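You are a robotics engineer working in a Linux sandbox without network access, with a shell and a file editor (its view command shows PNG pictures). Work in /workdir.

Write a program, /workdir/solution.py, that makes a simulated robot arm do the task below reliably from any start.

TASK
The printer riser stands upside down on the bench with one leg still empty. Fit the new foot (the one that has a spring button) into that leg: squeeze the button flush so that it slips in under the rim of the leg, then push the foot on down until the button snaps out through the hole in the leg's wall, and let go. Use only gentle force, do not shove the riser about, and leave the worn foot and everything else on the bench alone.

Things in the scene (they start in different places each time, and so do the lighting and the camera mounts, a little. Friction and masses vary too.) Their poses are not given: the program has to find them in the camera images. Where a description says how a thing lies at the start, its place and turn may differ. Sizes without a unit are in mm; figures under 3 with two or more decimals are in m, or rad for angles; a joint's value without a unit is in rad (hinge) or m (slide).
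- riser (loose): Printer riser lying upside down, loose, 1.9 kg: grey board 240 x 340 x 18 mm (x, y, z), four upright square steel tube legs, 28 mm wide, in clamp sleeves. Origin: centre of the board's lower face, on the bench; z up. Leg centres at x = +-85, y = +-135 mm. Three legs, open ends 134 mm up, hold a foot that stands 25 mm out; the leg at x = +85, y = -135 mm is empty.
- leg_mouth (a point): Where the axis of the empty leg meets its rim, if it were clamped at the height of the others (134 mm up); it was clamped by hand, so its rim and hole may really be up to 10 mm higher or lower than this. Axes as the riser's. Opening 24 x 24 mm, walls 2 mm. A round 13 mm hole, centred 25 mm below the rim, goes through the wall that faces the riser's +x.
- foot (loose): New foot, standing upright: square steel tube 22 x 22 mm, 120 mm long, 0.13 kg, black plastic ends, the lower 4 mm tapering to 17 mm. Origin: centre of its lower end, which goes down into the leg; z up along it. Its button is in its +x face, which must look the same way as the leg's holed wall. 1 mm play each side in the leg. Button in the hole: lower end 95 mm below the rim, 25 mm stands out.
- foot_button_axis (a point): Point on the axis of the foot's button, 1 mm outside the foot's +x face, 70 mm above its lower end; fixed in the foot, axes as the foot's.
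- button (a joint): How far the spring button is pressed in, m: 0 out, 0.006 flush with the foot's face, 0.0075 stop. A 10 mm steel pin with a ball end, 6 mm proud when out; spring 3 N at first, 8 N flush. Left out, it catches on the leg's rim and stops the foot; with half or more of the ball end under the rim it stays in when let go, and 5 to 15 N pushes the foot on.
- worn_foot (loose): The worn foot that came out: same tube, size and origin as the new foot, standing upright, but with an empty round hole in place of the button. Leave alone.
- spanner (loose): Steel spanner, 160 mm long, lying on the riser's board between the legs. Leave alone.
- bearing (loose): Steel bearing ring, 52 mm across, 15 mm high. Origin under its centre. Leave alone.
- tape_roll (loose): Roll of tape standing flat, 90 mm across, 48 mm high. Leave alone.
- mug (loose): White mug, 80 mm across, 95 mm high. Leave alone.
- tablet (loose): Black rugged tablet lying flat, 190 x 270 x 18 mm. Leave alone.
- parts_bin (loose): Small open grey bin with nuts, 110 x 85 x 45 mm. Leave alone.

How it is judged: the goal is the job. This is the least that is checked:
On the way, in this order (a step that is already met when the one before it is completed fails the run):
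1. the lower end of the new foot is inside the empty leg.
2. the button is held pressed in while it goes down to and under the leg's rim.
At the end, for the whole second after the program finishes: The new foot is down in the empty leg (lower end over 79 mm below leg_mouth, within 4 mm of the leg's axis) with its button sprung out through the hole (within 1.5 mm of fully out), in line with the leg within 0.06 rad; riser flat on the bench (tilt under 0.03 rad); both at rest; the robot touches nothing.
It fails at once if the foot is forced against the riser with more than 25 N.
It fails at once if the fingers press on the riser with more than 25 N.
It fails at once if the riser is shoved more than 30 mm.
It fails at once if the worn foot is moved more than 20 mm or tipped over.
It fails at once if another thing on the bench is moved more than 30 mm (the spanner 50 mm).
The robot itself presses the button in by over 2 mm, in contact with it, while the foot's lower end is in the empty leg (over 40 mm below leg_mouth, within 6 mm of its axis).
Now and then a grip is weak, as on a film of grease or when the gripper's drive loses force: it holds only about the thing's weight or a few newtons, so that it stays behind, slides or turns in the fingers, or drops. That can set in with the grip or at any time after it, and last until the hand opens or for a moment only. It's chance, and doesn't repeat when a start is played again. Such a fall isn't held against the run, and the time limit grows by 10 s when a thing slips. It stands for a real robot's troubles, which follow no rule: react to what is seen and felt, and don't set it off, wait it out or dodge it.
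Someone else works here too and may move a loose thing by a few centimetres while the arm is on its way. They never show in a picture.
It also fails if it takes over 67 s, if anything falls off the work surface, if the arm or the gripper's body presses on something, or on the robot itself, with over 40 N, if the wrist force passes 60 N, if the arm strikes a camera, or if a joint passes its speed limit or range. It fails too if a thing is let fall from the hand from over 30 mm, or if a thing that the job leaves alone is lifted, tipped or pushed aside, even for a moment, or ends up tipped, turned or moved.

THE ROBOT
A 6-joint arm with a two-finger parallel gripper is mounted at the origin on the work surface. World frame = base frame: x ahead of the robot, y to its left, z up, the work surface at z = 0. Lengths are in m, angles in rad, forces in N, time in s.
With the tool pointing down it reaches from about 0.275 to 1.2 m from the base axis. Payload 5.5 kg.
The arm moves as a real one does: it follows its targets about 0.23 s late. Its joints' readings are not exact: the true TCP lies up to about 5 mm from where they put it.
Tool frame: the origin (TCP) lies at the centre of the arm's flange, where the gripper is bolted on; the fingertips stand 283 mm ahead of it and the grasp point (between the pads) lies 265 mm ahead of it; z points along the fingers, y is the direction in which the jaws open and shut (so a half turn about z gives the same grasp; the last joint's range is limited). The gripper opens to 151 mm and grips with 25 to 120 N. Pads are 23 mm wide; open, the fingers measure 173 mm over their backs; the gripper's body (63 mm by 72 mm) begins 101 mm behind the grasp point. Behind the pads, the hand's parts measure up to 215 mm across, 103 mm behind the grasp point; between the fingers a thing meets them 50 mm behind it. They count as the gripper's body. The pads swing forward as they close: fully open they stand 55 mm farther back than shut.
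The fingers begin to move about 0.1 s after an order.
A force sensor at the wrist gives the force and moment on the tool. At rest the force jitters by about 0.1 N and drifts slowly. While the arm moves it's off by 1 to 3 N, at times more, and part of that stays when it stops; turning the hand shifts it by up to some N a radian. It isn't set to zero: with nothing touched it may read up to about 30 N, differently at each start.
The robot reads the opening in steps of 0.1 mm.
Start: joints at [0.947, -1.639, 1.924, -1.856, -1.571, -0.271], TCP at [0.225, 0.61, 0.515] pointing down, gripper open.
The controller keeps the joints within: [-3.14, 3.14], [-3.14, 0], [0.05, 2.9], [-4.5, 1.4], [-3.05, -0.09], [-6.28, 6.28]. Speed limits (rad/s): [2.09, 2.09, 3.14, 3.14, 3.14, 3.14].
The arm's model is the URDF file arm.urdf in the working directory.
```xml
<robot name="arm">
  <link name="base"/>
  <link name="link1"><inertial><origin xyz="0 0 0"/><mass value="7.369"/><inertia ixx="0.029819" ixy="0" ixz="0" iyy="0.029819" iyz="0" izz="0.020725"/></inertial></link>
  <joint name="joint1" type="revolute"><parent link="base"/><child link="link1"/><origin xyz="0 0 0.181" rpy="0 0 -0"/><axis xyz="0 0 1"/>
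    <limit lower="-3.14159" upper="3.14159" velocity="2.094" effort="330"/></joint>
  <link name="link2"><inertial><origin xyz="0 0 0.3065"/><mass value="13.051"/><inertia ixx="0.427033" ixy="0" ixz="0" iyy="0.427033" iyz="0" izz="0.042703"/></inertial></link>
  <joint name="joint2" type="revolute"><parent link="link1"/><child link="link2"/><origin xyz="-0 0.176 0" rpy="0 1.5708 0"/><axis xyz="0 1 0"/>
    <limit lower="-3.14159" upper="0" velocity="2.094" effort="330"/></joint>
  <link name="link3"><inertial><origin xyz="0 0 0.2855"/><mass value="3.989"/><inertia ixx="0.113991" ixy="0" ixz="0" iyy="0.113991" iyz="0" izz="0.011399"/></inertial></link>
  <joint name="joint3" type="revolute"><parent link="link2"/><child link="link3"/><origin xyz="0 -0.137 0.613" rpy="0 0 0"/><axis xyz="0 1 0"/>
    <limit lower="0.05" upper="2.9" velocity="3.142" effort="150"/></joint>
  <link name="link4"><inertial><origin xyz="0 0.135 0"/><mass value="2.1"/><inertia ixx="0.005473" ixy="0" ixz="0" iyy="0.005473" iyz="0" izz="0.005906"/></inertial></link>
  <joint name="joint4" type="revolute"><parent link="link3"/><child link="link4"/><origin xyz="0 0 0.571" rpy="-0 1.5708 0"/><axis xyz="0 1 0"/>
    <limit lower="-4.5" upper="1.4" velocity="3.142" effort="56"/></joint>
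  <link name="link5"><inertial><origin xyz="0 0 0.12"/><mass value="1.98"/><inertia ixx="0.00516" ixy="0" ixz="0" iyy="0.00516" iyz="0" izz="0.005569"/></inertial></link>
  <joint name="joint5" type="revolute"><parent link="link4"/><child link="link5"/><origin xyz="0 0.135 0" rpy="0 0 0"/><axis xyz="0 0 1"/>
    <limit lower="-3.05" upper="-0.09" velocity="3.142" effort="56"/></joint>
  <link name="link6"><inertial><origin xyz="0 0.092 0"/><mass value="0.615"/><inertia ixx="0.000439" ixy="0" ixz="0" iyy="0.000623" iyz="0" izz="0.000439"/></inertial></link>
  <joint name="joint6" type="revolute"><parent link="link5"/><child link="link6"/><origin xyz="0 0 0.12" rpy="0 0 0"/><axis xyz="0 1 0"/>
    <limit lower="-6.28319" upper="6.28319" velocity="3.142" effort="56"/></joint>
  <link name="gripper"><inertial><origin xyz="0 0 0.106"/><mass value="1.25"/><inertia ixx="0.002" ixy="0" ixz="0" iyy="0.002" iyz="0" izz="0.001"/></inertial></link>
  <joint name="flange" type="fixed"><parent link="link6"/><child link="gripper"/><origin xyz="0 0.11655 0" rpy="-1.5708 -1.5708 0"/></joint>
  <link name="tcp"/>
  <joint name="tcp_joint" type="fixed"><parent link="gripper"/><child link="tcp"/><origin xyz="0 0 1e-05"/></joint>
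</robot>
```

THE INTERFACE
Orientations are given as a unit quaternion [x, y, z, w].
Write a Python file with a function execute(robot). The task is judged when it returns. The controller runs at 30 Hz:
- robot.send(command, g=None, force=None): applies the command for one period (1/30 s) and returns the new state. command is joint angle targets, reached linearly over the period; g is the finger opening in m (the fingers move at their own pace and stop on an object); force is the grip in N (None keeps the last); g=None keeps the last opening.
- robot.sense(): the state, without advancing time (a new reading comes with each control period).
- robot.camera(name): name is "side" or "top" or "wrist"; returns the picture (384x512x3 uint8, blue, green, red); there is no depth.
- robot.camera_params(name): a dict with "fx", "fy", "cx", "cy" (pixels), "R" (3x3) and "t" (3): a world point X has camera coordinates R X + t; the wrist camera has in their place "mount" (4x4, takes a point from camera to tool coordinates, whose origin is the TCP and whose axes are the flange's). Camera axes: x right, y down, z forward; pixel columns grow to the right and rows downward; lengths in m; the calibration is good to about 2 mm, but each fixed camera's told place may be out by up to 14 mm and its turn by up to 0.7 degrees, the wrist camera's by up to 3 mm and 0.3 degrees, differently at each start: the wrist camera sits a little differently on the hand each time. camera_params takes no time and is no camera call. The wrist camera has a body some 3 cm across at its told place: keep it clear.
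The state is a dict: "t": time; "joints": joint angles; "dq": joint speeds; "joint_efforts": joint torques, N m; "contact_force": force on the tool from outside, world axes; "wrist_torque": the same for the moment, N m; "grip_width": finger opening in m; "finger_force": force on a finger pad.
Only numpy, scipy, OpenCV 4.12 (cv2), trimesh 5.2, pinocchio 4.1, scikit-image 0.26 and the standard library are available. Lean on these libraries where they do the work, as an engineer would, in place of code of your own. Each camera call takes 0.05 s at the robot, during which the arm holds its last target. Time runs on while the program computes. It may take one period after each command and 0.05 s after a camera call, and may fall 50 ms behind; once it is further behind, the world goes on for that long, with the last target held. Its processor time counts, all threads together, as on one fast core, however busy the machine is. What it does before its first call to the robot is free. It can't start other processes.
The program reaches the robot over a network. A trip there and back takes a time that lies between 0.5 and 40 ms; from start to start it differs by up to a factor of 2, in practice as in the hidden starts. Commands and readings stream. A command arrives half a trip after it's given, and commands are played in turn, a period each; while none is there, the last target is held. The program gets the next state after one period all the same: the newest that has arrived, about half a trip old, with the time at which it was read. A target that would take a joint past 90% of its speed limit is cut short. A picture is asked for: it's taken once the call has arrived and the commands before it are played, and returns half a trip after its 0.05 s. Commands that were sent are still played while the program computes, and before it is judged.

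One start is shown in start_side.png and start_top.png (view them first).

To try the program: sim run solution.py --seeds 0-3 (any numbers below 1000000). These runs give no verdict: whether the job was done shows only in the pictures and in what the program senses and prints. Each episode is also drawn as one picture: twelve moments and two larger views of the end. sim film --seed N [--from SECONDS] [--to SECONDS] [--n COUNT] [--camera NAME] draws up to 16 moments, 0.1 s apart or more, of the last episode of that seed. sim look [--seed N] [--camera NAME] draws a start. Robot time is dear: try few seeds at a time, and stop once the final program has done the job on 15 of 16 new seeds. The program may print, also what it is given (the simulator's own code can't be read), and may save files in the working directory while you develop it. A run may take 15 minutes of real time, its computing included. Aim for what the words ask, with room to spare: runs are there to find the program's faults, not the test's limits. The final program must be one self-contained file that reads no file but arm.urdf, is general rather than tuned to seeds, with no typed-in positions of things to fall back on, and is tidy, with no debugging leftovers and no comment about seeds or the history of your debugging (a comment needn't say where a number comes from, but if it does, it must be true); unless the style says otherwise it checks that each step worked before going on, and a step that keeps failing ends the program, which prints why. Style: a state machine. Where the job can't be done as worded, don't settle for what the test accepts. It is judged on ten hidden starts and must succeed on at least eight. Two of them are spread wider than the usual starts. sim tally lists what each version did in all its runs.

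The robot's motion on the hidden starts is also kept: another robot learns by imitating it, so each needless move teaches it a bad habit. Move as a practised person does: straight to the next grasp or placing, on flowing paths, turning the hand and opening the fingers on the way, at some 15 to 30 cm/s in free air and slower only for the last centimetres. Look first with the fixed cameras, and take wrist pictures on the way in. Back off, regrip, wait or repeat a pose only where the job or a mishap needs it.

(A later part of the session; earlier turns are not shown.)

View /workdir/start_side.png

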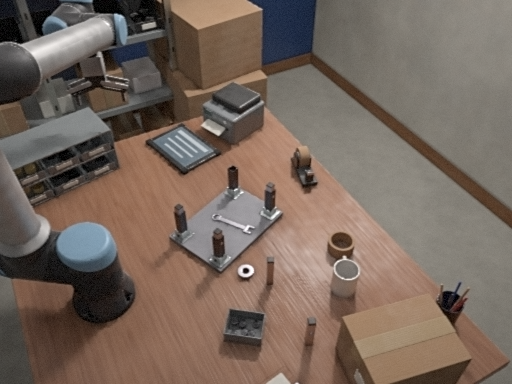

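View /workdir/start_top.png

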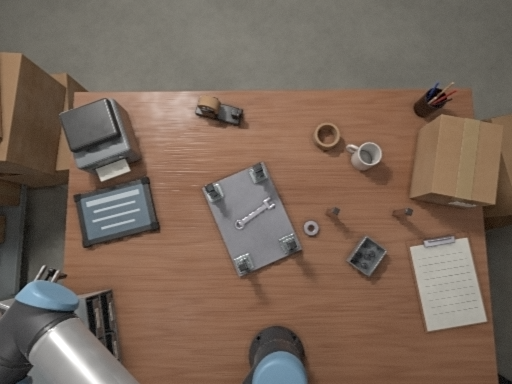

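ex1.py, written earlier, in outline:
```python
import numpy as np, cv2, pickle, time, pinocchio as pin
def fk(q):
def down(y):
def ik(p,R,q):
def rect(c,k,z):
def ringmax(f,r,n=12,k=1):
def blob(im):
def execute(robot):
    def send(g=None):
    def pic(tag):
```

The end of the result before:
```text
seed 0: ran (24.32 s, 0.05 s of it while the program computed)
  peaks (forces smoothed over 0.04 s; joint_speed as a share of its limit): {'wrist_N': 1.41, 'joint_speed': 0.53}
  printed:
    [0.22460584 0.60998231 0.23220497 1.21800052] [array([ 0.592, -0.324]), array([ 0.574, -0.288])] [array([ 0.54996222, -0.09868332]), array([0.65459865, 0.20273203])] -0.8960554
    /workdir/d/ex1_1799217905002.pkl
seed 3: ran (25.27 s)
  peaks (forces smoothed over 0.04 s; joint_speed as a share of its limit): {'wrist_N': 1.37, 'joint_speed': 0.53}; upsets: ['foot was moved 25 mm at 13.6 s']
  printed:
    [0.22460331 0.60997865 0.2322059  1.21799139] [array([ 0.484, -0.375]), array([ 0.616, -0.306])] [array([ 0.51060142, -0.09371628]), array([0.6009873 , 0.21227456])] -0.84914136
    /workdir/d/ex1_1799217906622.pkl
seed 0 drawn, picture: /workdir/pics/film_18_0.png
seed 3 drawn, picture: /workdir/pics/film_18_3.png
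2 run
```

```bash
cd /workdir; cat > show.py <<'E'
import cv2,numpy as np,pickle,sys
def mont(ims,n,fn):
    ims=list(ims)
    while len(ims)%n: ims.append(np.zeros_like(ims[0]))
    cv2.imwrite(fn,np.vstack([np.hstack(ims[i:i+n]) for i in range(0,len(ims),n)]))
E
python3 -c "
from show import *
import glob
for k,f in enumerate(sorted(glob.glob('d/ex1*'))):
  o=pickle.load(open(f,'rb'))
  mont([p['im'] for p in o['pics']][:20],4,'m%d.png'%k)
  for p in o['pics']: print(p['tag'],p['a']['t'],p['b']['t'],o['log'][p['n']][1]['t'] if p['n']<len(o['log']) else 0,p['b']['grip_width'])
"
```

View /workdir/m0.png

View /workdir/m1.png

View /workdir/pics/film_18_3.png

```text
leg_hi 6.1167 6.1833 6.2167 0.05002
leg_lo 7.3833 7.45 7.4833 0.02196
leg_hi 10.15 10.2167 10.25 0.05002
leg_lo 11.4167 11.4917 11.525 0.02196
mv 11.9917 12.0583 12.0917 0.09235399999999999
mv 12.5583 12.625 12.6583 0.10004
mv 13.125 13.1917 13.225 0.10004
mv 13.6917 13.7583 13.7917 0.10004
mv 14.2583 14.3333 14.3667 0.10004
feet 15.3333 15.4 15.4333 0.10004
mv 15.6667 15.7333 15.7667 0.070272
mv 16.0 16.0667 16.1 0.07002799999999999
foot 16.8 16.8667 16.9 0.07002799999999999
foot_over 18.0667 18.1417 18.175 0.045018
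mv 18.4083 18.475 18.5083 0.07002799999999999
mv 18.7417 18.8083 18.8417 0.07002799999999999
foot 19.475 19.5417 19.575 0.07002799999999999
foot_over 20.7417 20.8167 20.85 0.045018
mv 21.3167 21.3833 21.4167 0.0
mv 21.8833 21.95 21.9833 0.0
foot_turn 22.95 23.0167 0 0.0
leg_hi 5.925 5.9917 6.025 0.05002
leg_lo 7.1917 7.2583 7.2917 0.02196
leg_hi 9.9583 10.025 10.0583 0.05002
leg_lo 11.225 11.2917 11.325 0.02196
mv 11.7917 11.8583 11.8917 0.09235399999999999
mv 12.3583 12.425 12.4583 0.10004
mv 12.925 12.9917 13.025 0.10004
mv 13.4917 13.5583 13.5917 0.10004
mv 14.0583 14.125 14.1583 0.10004
mv 14.625 14.6917 14.725 0.10004
feet 15.425 15.4917 15.525 0.10004
mv 15.7583 15.825 15.8583 0.070272
mv 16.0917 16.1583 16.1917 0.07002799999999999
foot 16.9917 17.0583 17.0917 0.07002799999999999
foot_over 18.2583 18.325 18.3583 0.045018
mv 18.5917 18.6583 18.6917 0.07002799999999999
mv 18.925 18.9917 19.025 0.07002799999999999
mv 19.2583 19.325 19.3583 0.07002799999999999
mv 19.5917 19.6583 19.6917 0.07002799999999999
foot 20.425 20.4917 20.525 0.07002799999999999
foot_over 21.6917 21.7583 21.7917 0.045018
mv 22.2583 22.325 22.3583 0.0
mv 22.825 22.8917 22.925 0.0
foot_turn 23.8917 23.9583 0 0.0
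```

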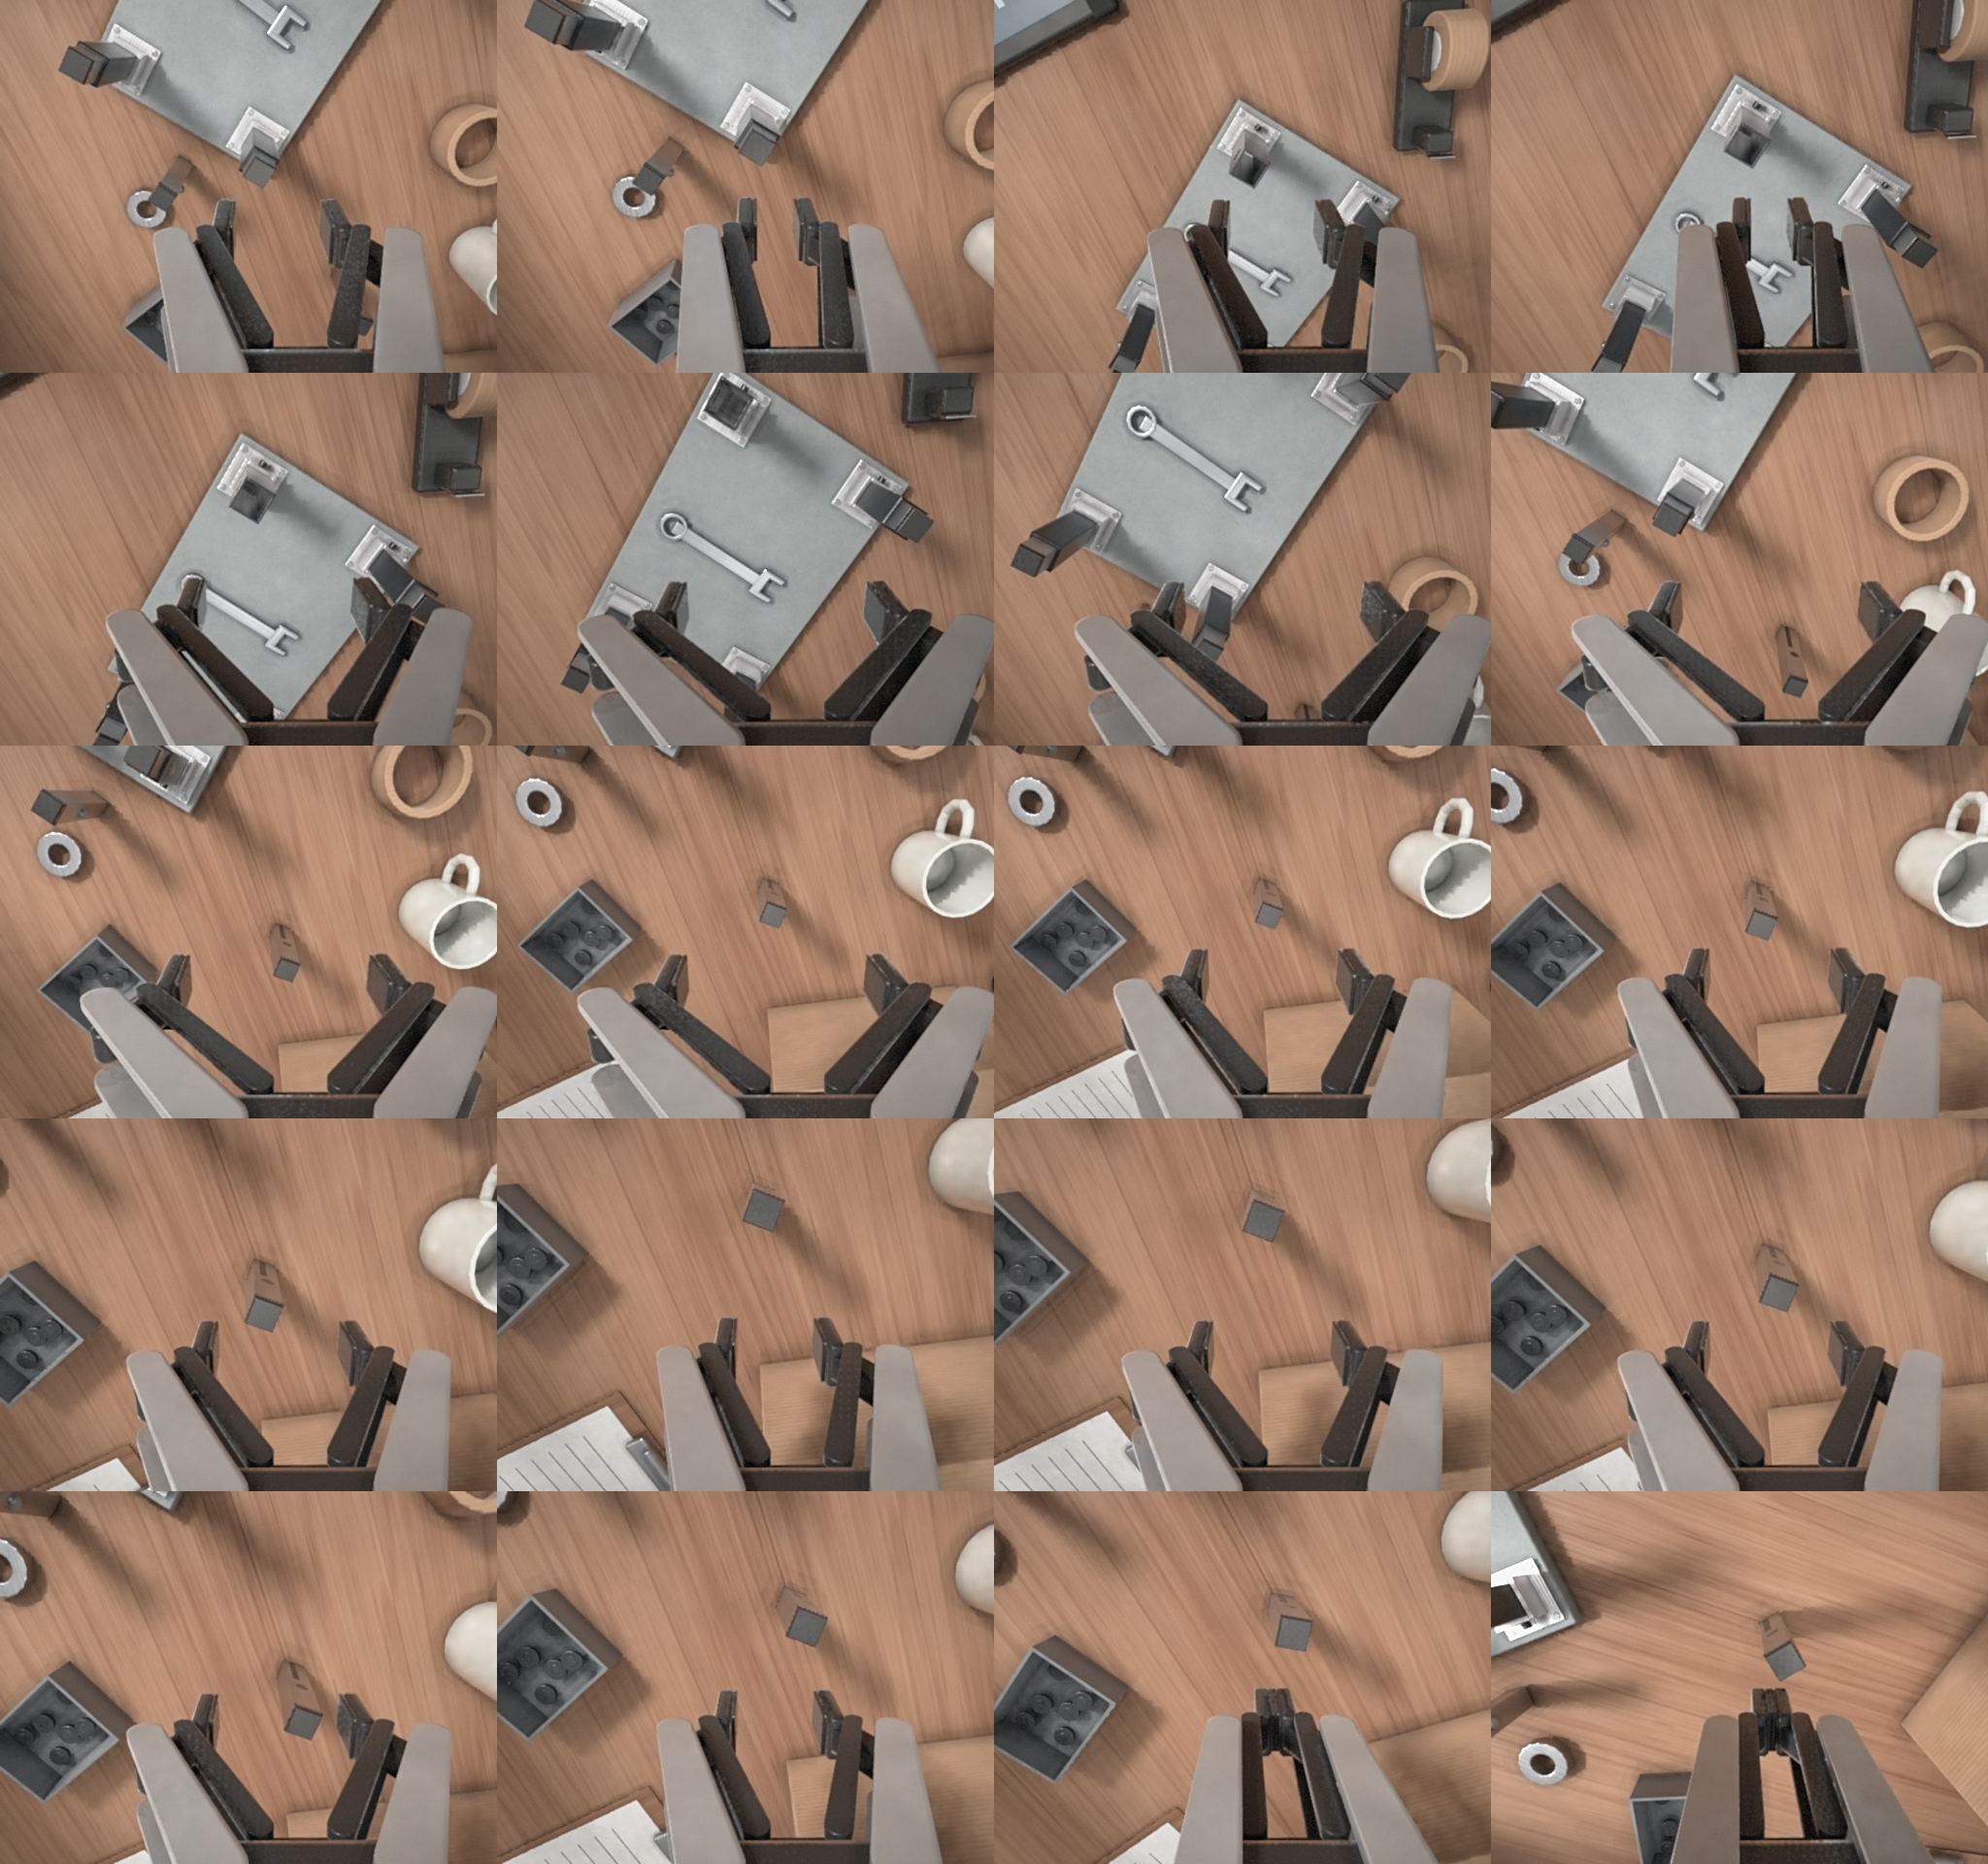

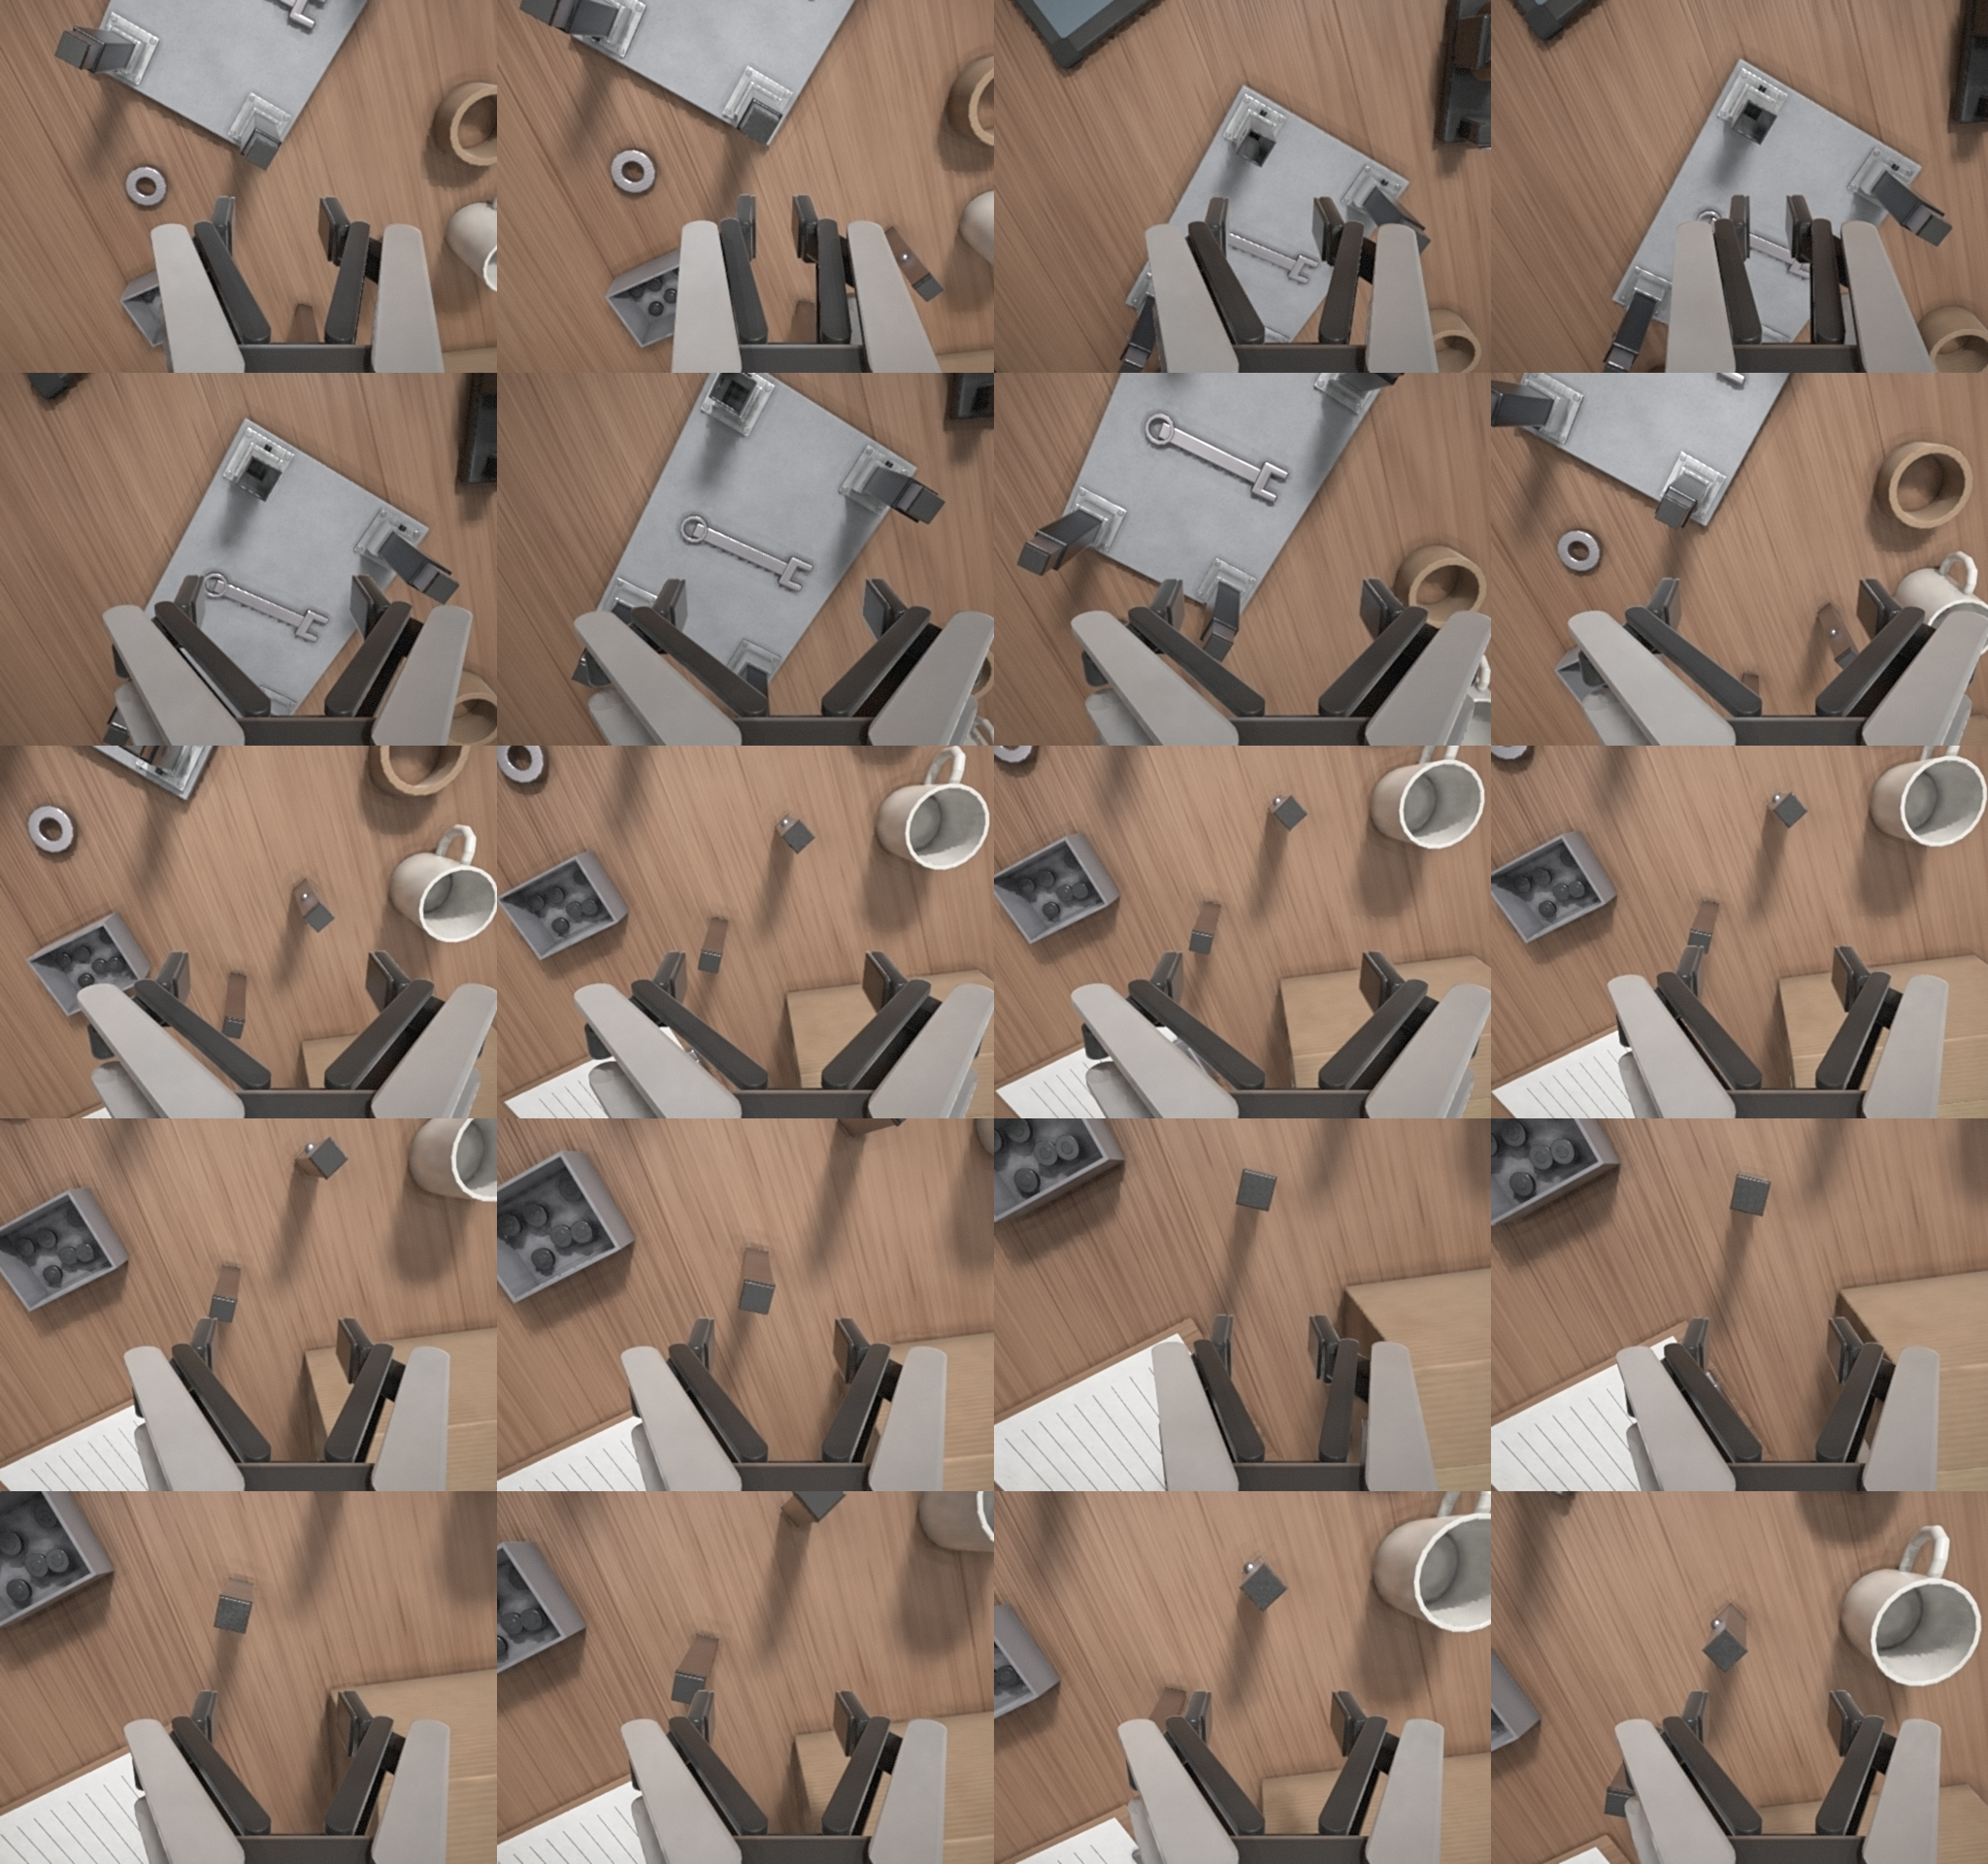

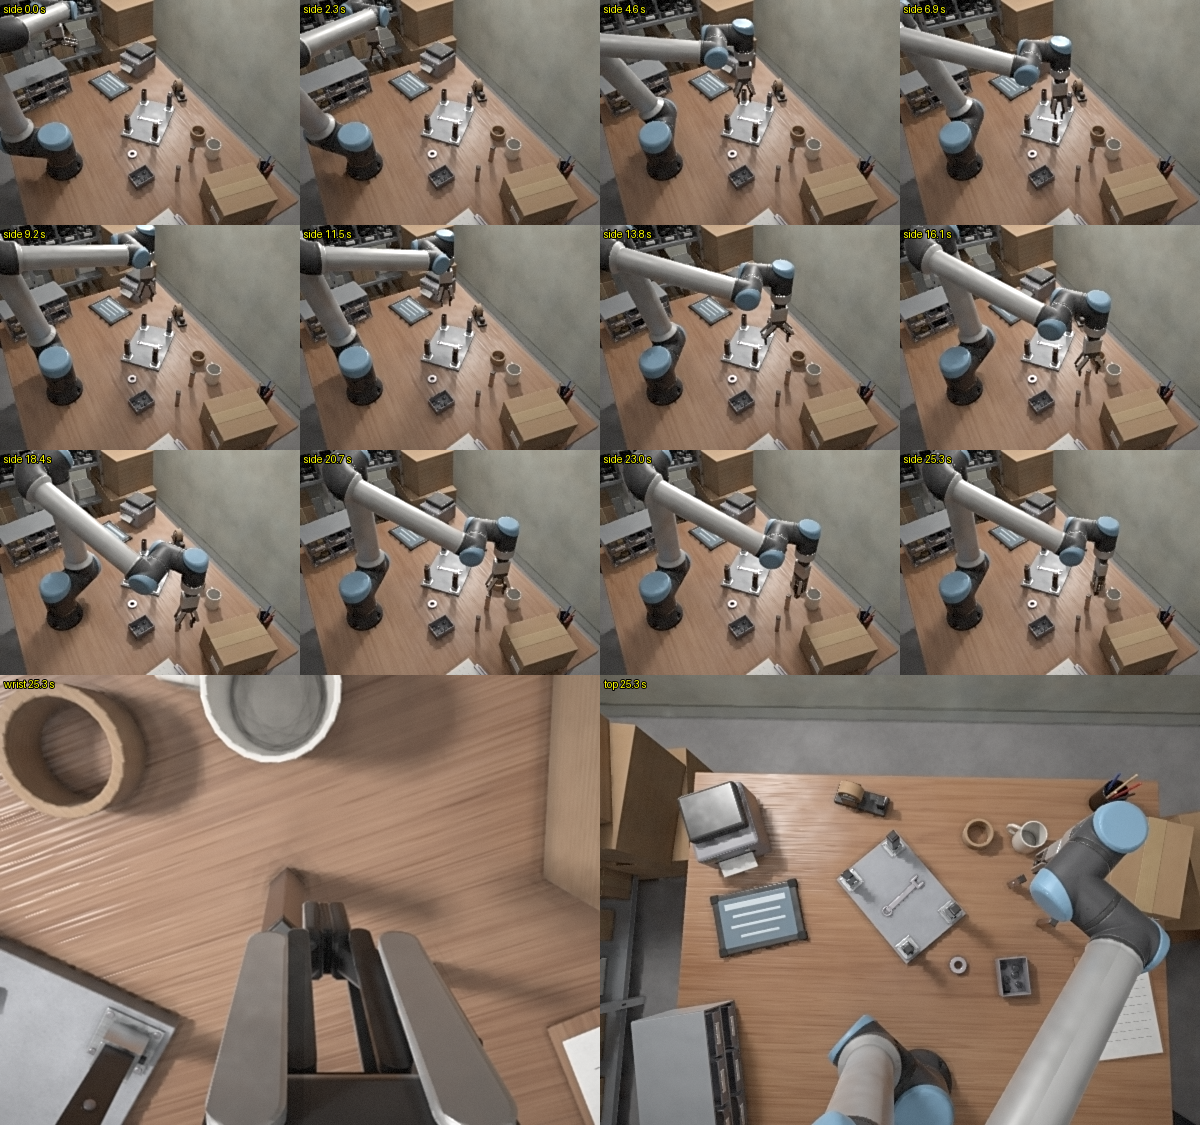

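```bash
cd /workdir; cat > t3.py <<'E'
from show import *
import glob
from ex1 import fk
O=[pickle.load(open(f,'rb')) for f in sorted(glob.glob('d/ex1*'))]
def crop(k,i,u,v,r=40):
    u=int(u*2048/1988)-512*(i%4);v=int(v*2048/1988)-384*(i//4)
    return cv2.resize(cv2.getRectSubPix(O[k]['pics'][i]['im'],(2*r,2*r),(u,v)),(480,480),interpolation=cv2.INTER_CUBIC)
mont([crop(0,0,172,182),crop(0,1,660,165),crop(0,7,1595,535),crop(0,8,70,805),crop(0,7,1792,660),crop(0,12,262,1295),crop(0,2,1250,150),crop(0,3,1745,130),
crop(1,7,1835,635),crop(1,8,312,905),crop(1,19,1722,1640),crop(1,13,757,1280),crop(1,2,1255,135),crop(1,3,1755,110),crop(1,1,780,225,50),crop(0,1,780,225,50)],4,'m.png')
o=O[0]
Q=np.array([l[0] for l in o['log']]);J=np.array([l[1]['joints'] for l in o['log']]);t=np.array([l[1]['t'] for l in o['log']]);F=np.array([l[1]['contact_force'] for l in o['log']])
n=o['pics'][0]['n']
for i in list(range(n-30,n+45,2)): print(round(t[i],3),np.round(fk(Q[i])[:3,3]*1000,2),np.round(fk(J[i])[:3,3]*1000,2),F[i].round(2),o['log'][i][1]['grip_width'])
n=o['pics'][6]['n']
for i in range(n-5,n+14): print(round(t[i],3),Q[i][0].round(4),J[i][0].round(4),o['log'][i][1]['dq'][0].round(3))
E
python3 t3.py
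```

View /workdir/m.png

```text
5.15 [544.25 -86.25 543.  ] [534.4  -64.18 543.05] [  6.63  14.44 -25.54] 0.05002
5.217 [546.1  -90.27 543.  ] [537.37 -70.74 543.06] [  8.14  14.25 -24.77] 0.05002
5.283 [547.6  -93.55 543.  ] [540.04 -76.64 543.04] [  7.97  14.46 -25.19] 0.05002
5.35 [548.75 -96.04 543.  ] [542.39 -81.84 543.03] [  7.72  14.88 -24.5 ] 0.05002
5.417 [549.52 -97.72 543.  ] [544.41 -86.32 543.02] [  7.49  14.98 -25.35] 0.05002
5.483 [549.91 -98.58 543.  ] [546.07 -90.04 543.06] [  7.6   14.45 -24.92] 0.05002
5.55 [549.96 -98.68 543.  ] [547.43 -93.03 543.01] [  7.72  14.86 -24.47] 0.05002
5.617 [549.96 -98.68 543.  ] [548.41 -95.22 543.  ] [  7.45  14.95 -24.8 ] 0.05002
5.683 [549.96 -98.68 543.  ] [549.06 -96.65 542.98] [  7.8   14.88 -24.69] 0.05002
5.75 [549.96 -98.68 543.  ] [549.45 -97.52 542.97] [  7.74  14.75 -24.85] 0.05002
5.817 [549.96 -98.68 543.  ] [549.67 -98.03 542.98] [  7.67  15.02 -24.88] 0.05002
5.883 [549.96 -98.68 543.  ] [549.8  -98.32 542.99] [  7.65  14.99 -24.79] 0.05002
5.95 [549.96 -98.68 543.  ] [549.87 -98.48 542.99] [  7.74  15.01 -24.92] 0.05002
6.017 [549.96 -98.68 543.  ] [549.92 -98.57 543.  ] [  7.58  15.17 -24.92] 0.05002
6.083 [549.96 -98.68 543.  ] [549.93 -98.62 543.  ] [  7.61  15.19 -25.04] 0.05002
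6.217 [549.87 -98.93 542.69] [549.95 -98.66 542.99] [  7.56  15.08 -24.99] 0.05002
6.283 [ 549.19 -100.77  540.41] [549.95 -98.67 542.99] [  7.45  15.18 -25.03] 0.05002
6.35 [ 548.01 -103.99  536.4 ] [549.9  -98.85 542.83] [  7.68  15.38 -24.63] 0.043676
6.417 [ 546.48 -108.14  531.24] [549.65 -99.58 541.99] [  7.42  15.53 -24.7 ] 0.033062
6.483 [ 544.78 -112.76  525.5 ] [ 549.08 -101.17  540.06] [  7.39  15.32 -24.32] 0.022935999999999998
6.55 [ 543.08 -117.37  519.76] [ 548.18 -103.69  536.95] [  7.16  14.95 -24.52] 0.02196
6.617 [ 541.55 -121.53  514.6 ] [ 546.99 -106.99  532.82] [  7.53  15.5  -24.5 ] 0.02196
6.683 [ 540.36 -124.75  510.59] [ 545.62 -110.81  528.03] [  8.33  15.06 -24.44] 0.02196
6.75 [ 539.69 -126.58  508.31] [ 544.17 -114.79  523.05] [  7.56  14.81 -24.79] 0.02196
6.817 [ 539.6  -126.84  508.  ] [ 542.79 -118.52  518.36] [  7.58  14.57 -25.29] 0.02196
6.883 [ 539.6  -126.84  508.  ] [ 541.63 -121.57  514.48] [  7.74  14.72 -24.79] 0.02196
6.95 [ 539.6  -126.84  508.  ] [ 540.81 -123.7   511.8 ] [  7.28  14.69 -24.92] 0.02196
7.017 [ 539.6  -126.84  508.  ] [ 540.3  -125.03  510.16] [  7.39  14.75 -25.09] 0.02196
7.083 [ 539.6  -126.84  508.  ] [ 540.   -125.81  509.22] [  7.58  14.93 -24.95] 0.02196
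7.15 [ 539.6  -126.84  508.  ] [ 539.83 -126.26  508.68] [  7.52  15.14 -24.7 ] 0.02196
7.217 [ 539.6  -126.84  508.  ] [ 539.72 -126.51  508.38] [  7.48  15.18 -24.87] 0.02196
7.283 [ 539.6  -126.84  508.  ] [ 539.67 -126.66  508.21] [  7.72  15.15 -24.86] 0.02196
7.35 [ 539.6  -126.84  508.  ] [ 539.64 -126.74  508.11] [  7.75  15.17 -24.75] 0.02196
7.483 [ 539.68 -126.59  508.03] [ 539.6  -126.8   508.03] [  7.74  15.09 -24.91] 0.02196
7.55 [ 540.35 -124.66  508.23] [ 539.61 -126.81  508.02] [  7.66  15.04 -24.74] 0.02196
7.617 [ 541.65 -120.94  508.63] [ 539.67 -126.6   508.03] [  7.57  14.82 -24.8 ] 0.028304
7.683 [ 543.54 -115.53  509.2 ] [ 539.94 -125.88  508.09] [  7.27  14.59 -24.76] 0.038918
7.75 [ 545.97 -108.58  509.94] [ 540.57 -124.1   508.27] [  7.21  14.5  -24.81] 0.049044
12.992 -0.3584 -0.2639 -0.367
13.025 -0.372 -0.2763 -0.376
13.058 -0.3857 -0.2889 -0.384
13.092 -0.3993 -0.3019 -0.391
13.125 -0.4129 -0.3149 -0.394
13.225 -0.4263 -0.3546 -0.381
13.258 -0.4397 -0.3665 -0.332
13.292 -0.453 -0.3769 -0.297
13.325 -0.4661 -0.3867 -0.293
13.358 -0.4791 -0.3966 -0.303
13.392 -0.492 -0.4069 -0.317
13.425 -0.5046 -0.4177 -0.33
13.458 -0.5171 -0.4289 -0.343
13.492 -0.5293 -0.4405 -0.353
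13.525 -0.5413 -0.4524 -0.36
13.558 -0.5531 -0.4644 -0.363
13.592 -0.5646 -0.4766 -0.365
13.625 -0.5759 -0.4887 -0.365
13.658 -0.5869 -0.5009 -0.363
```

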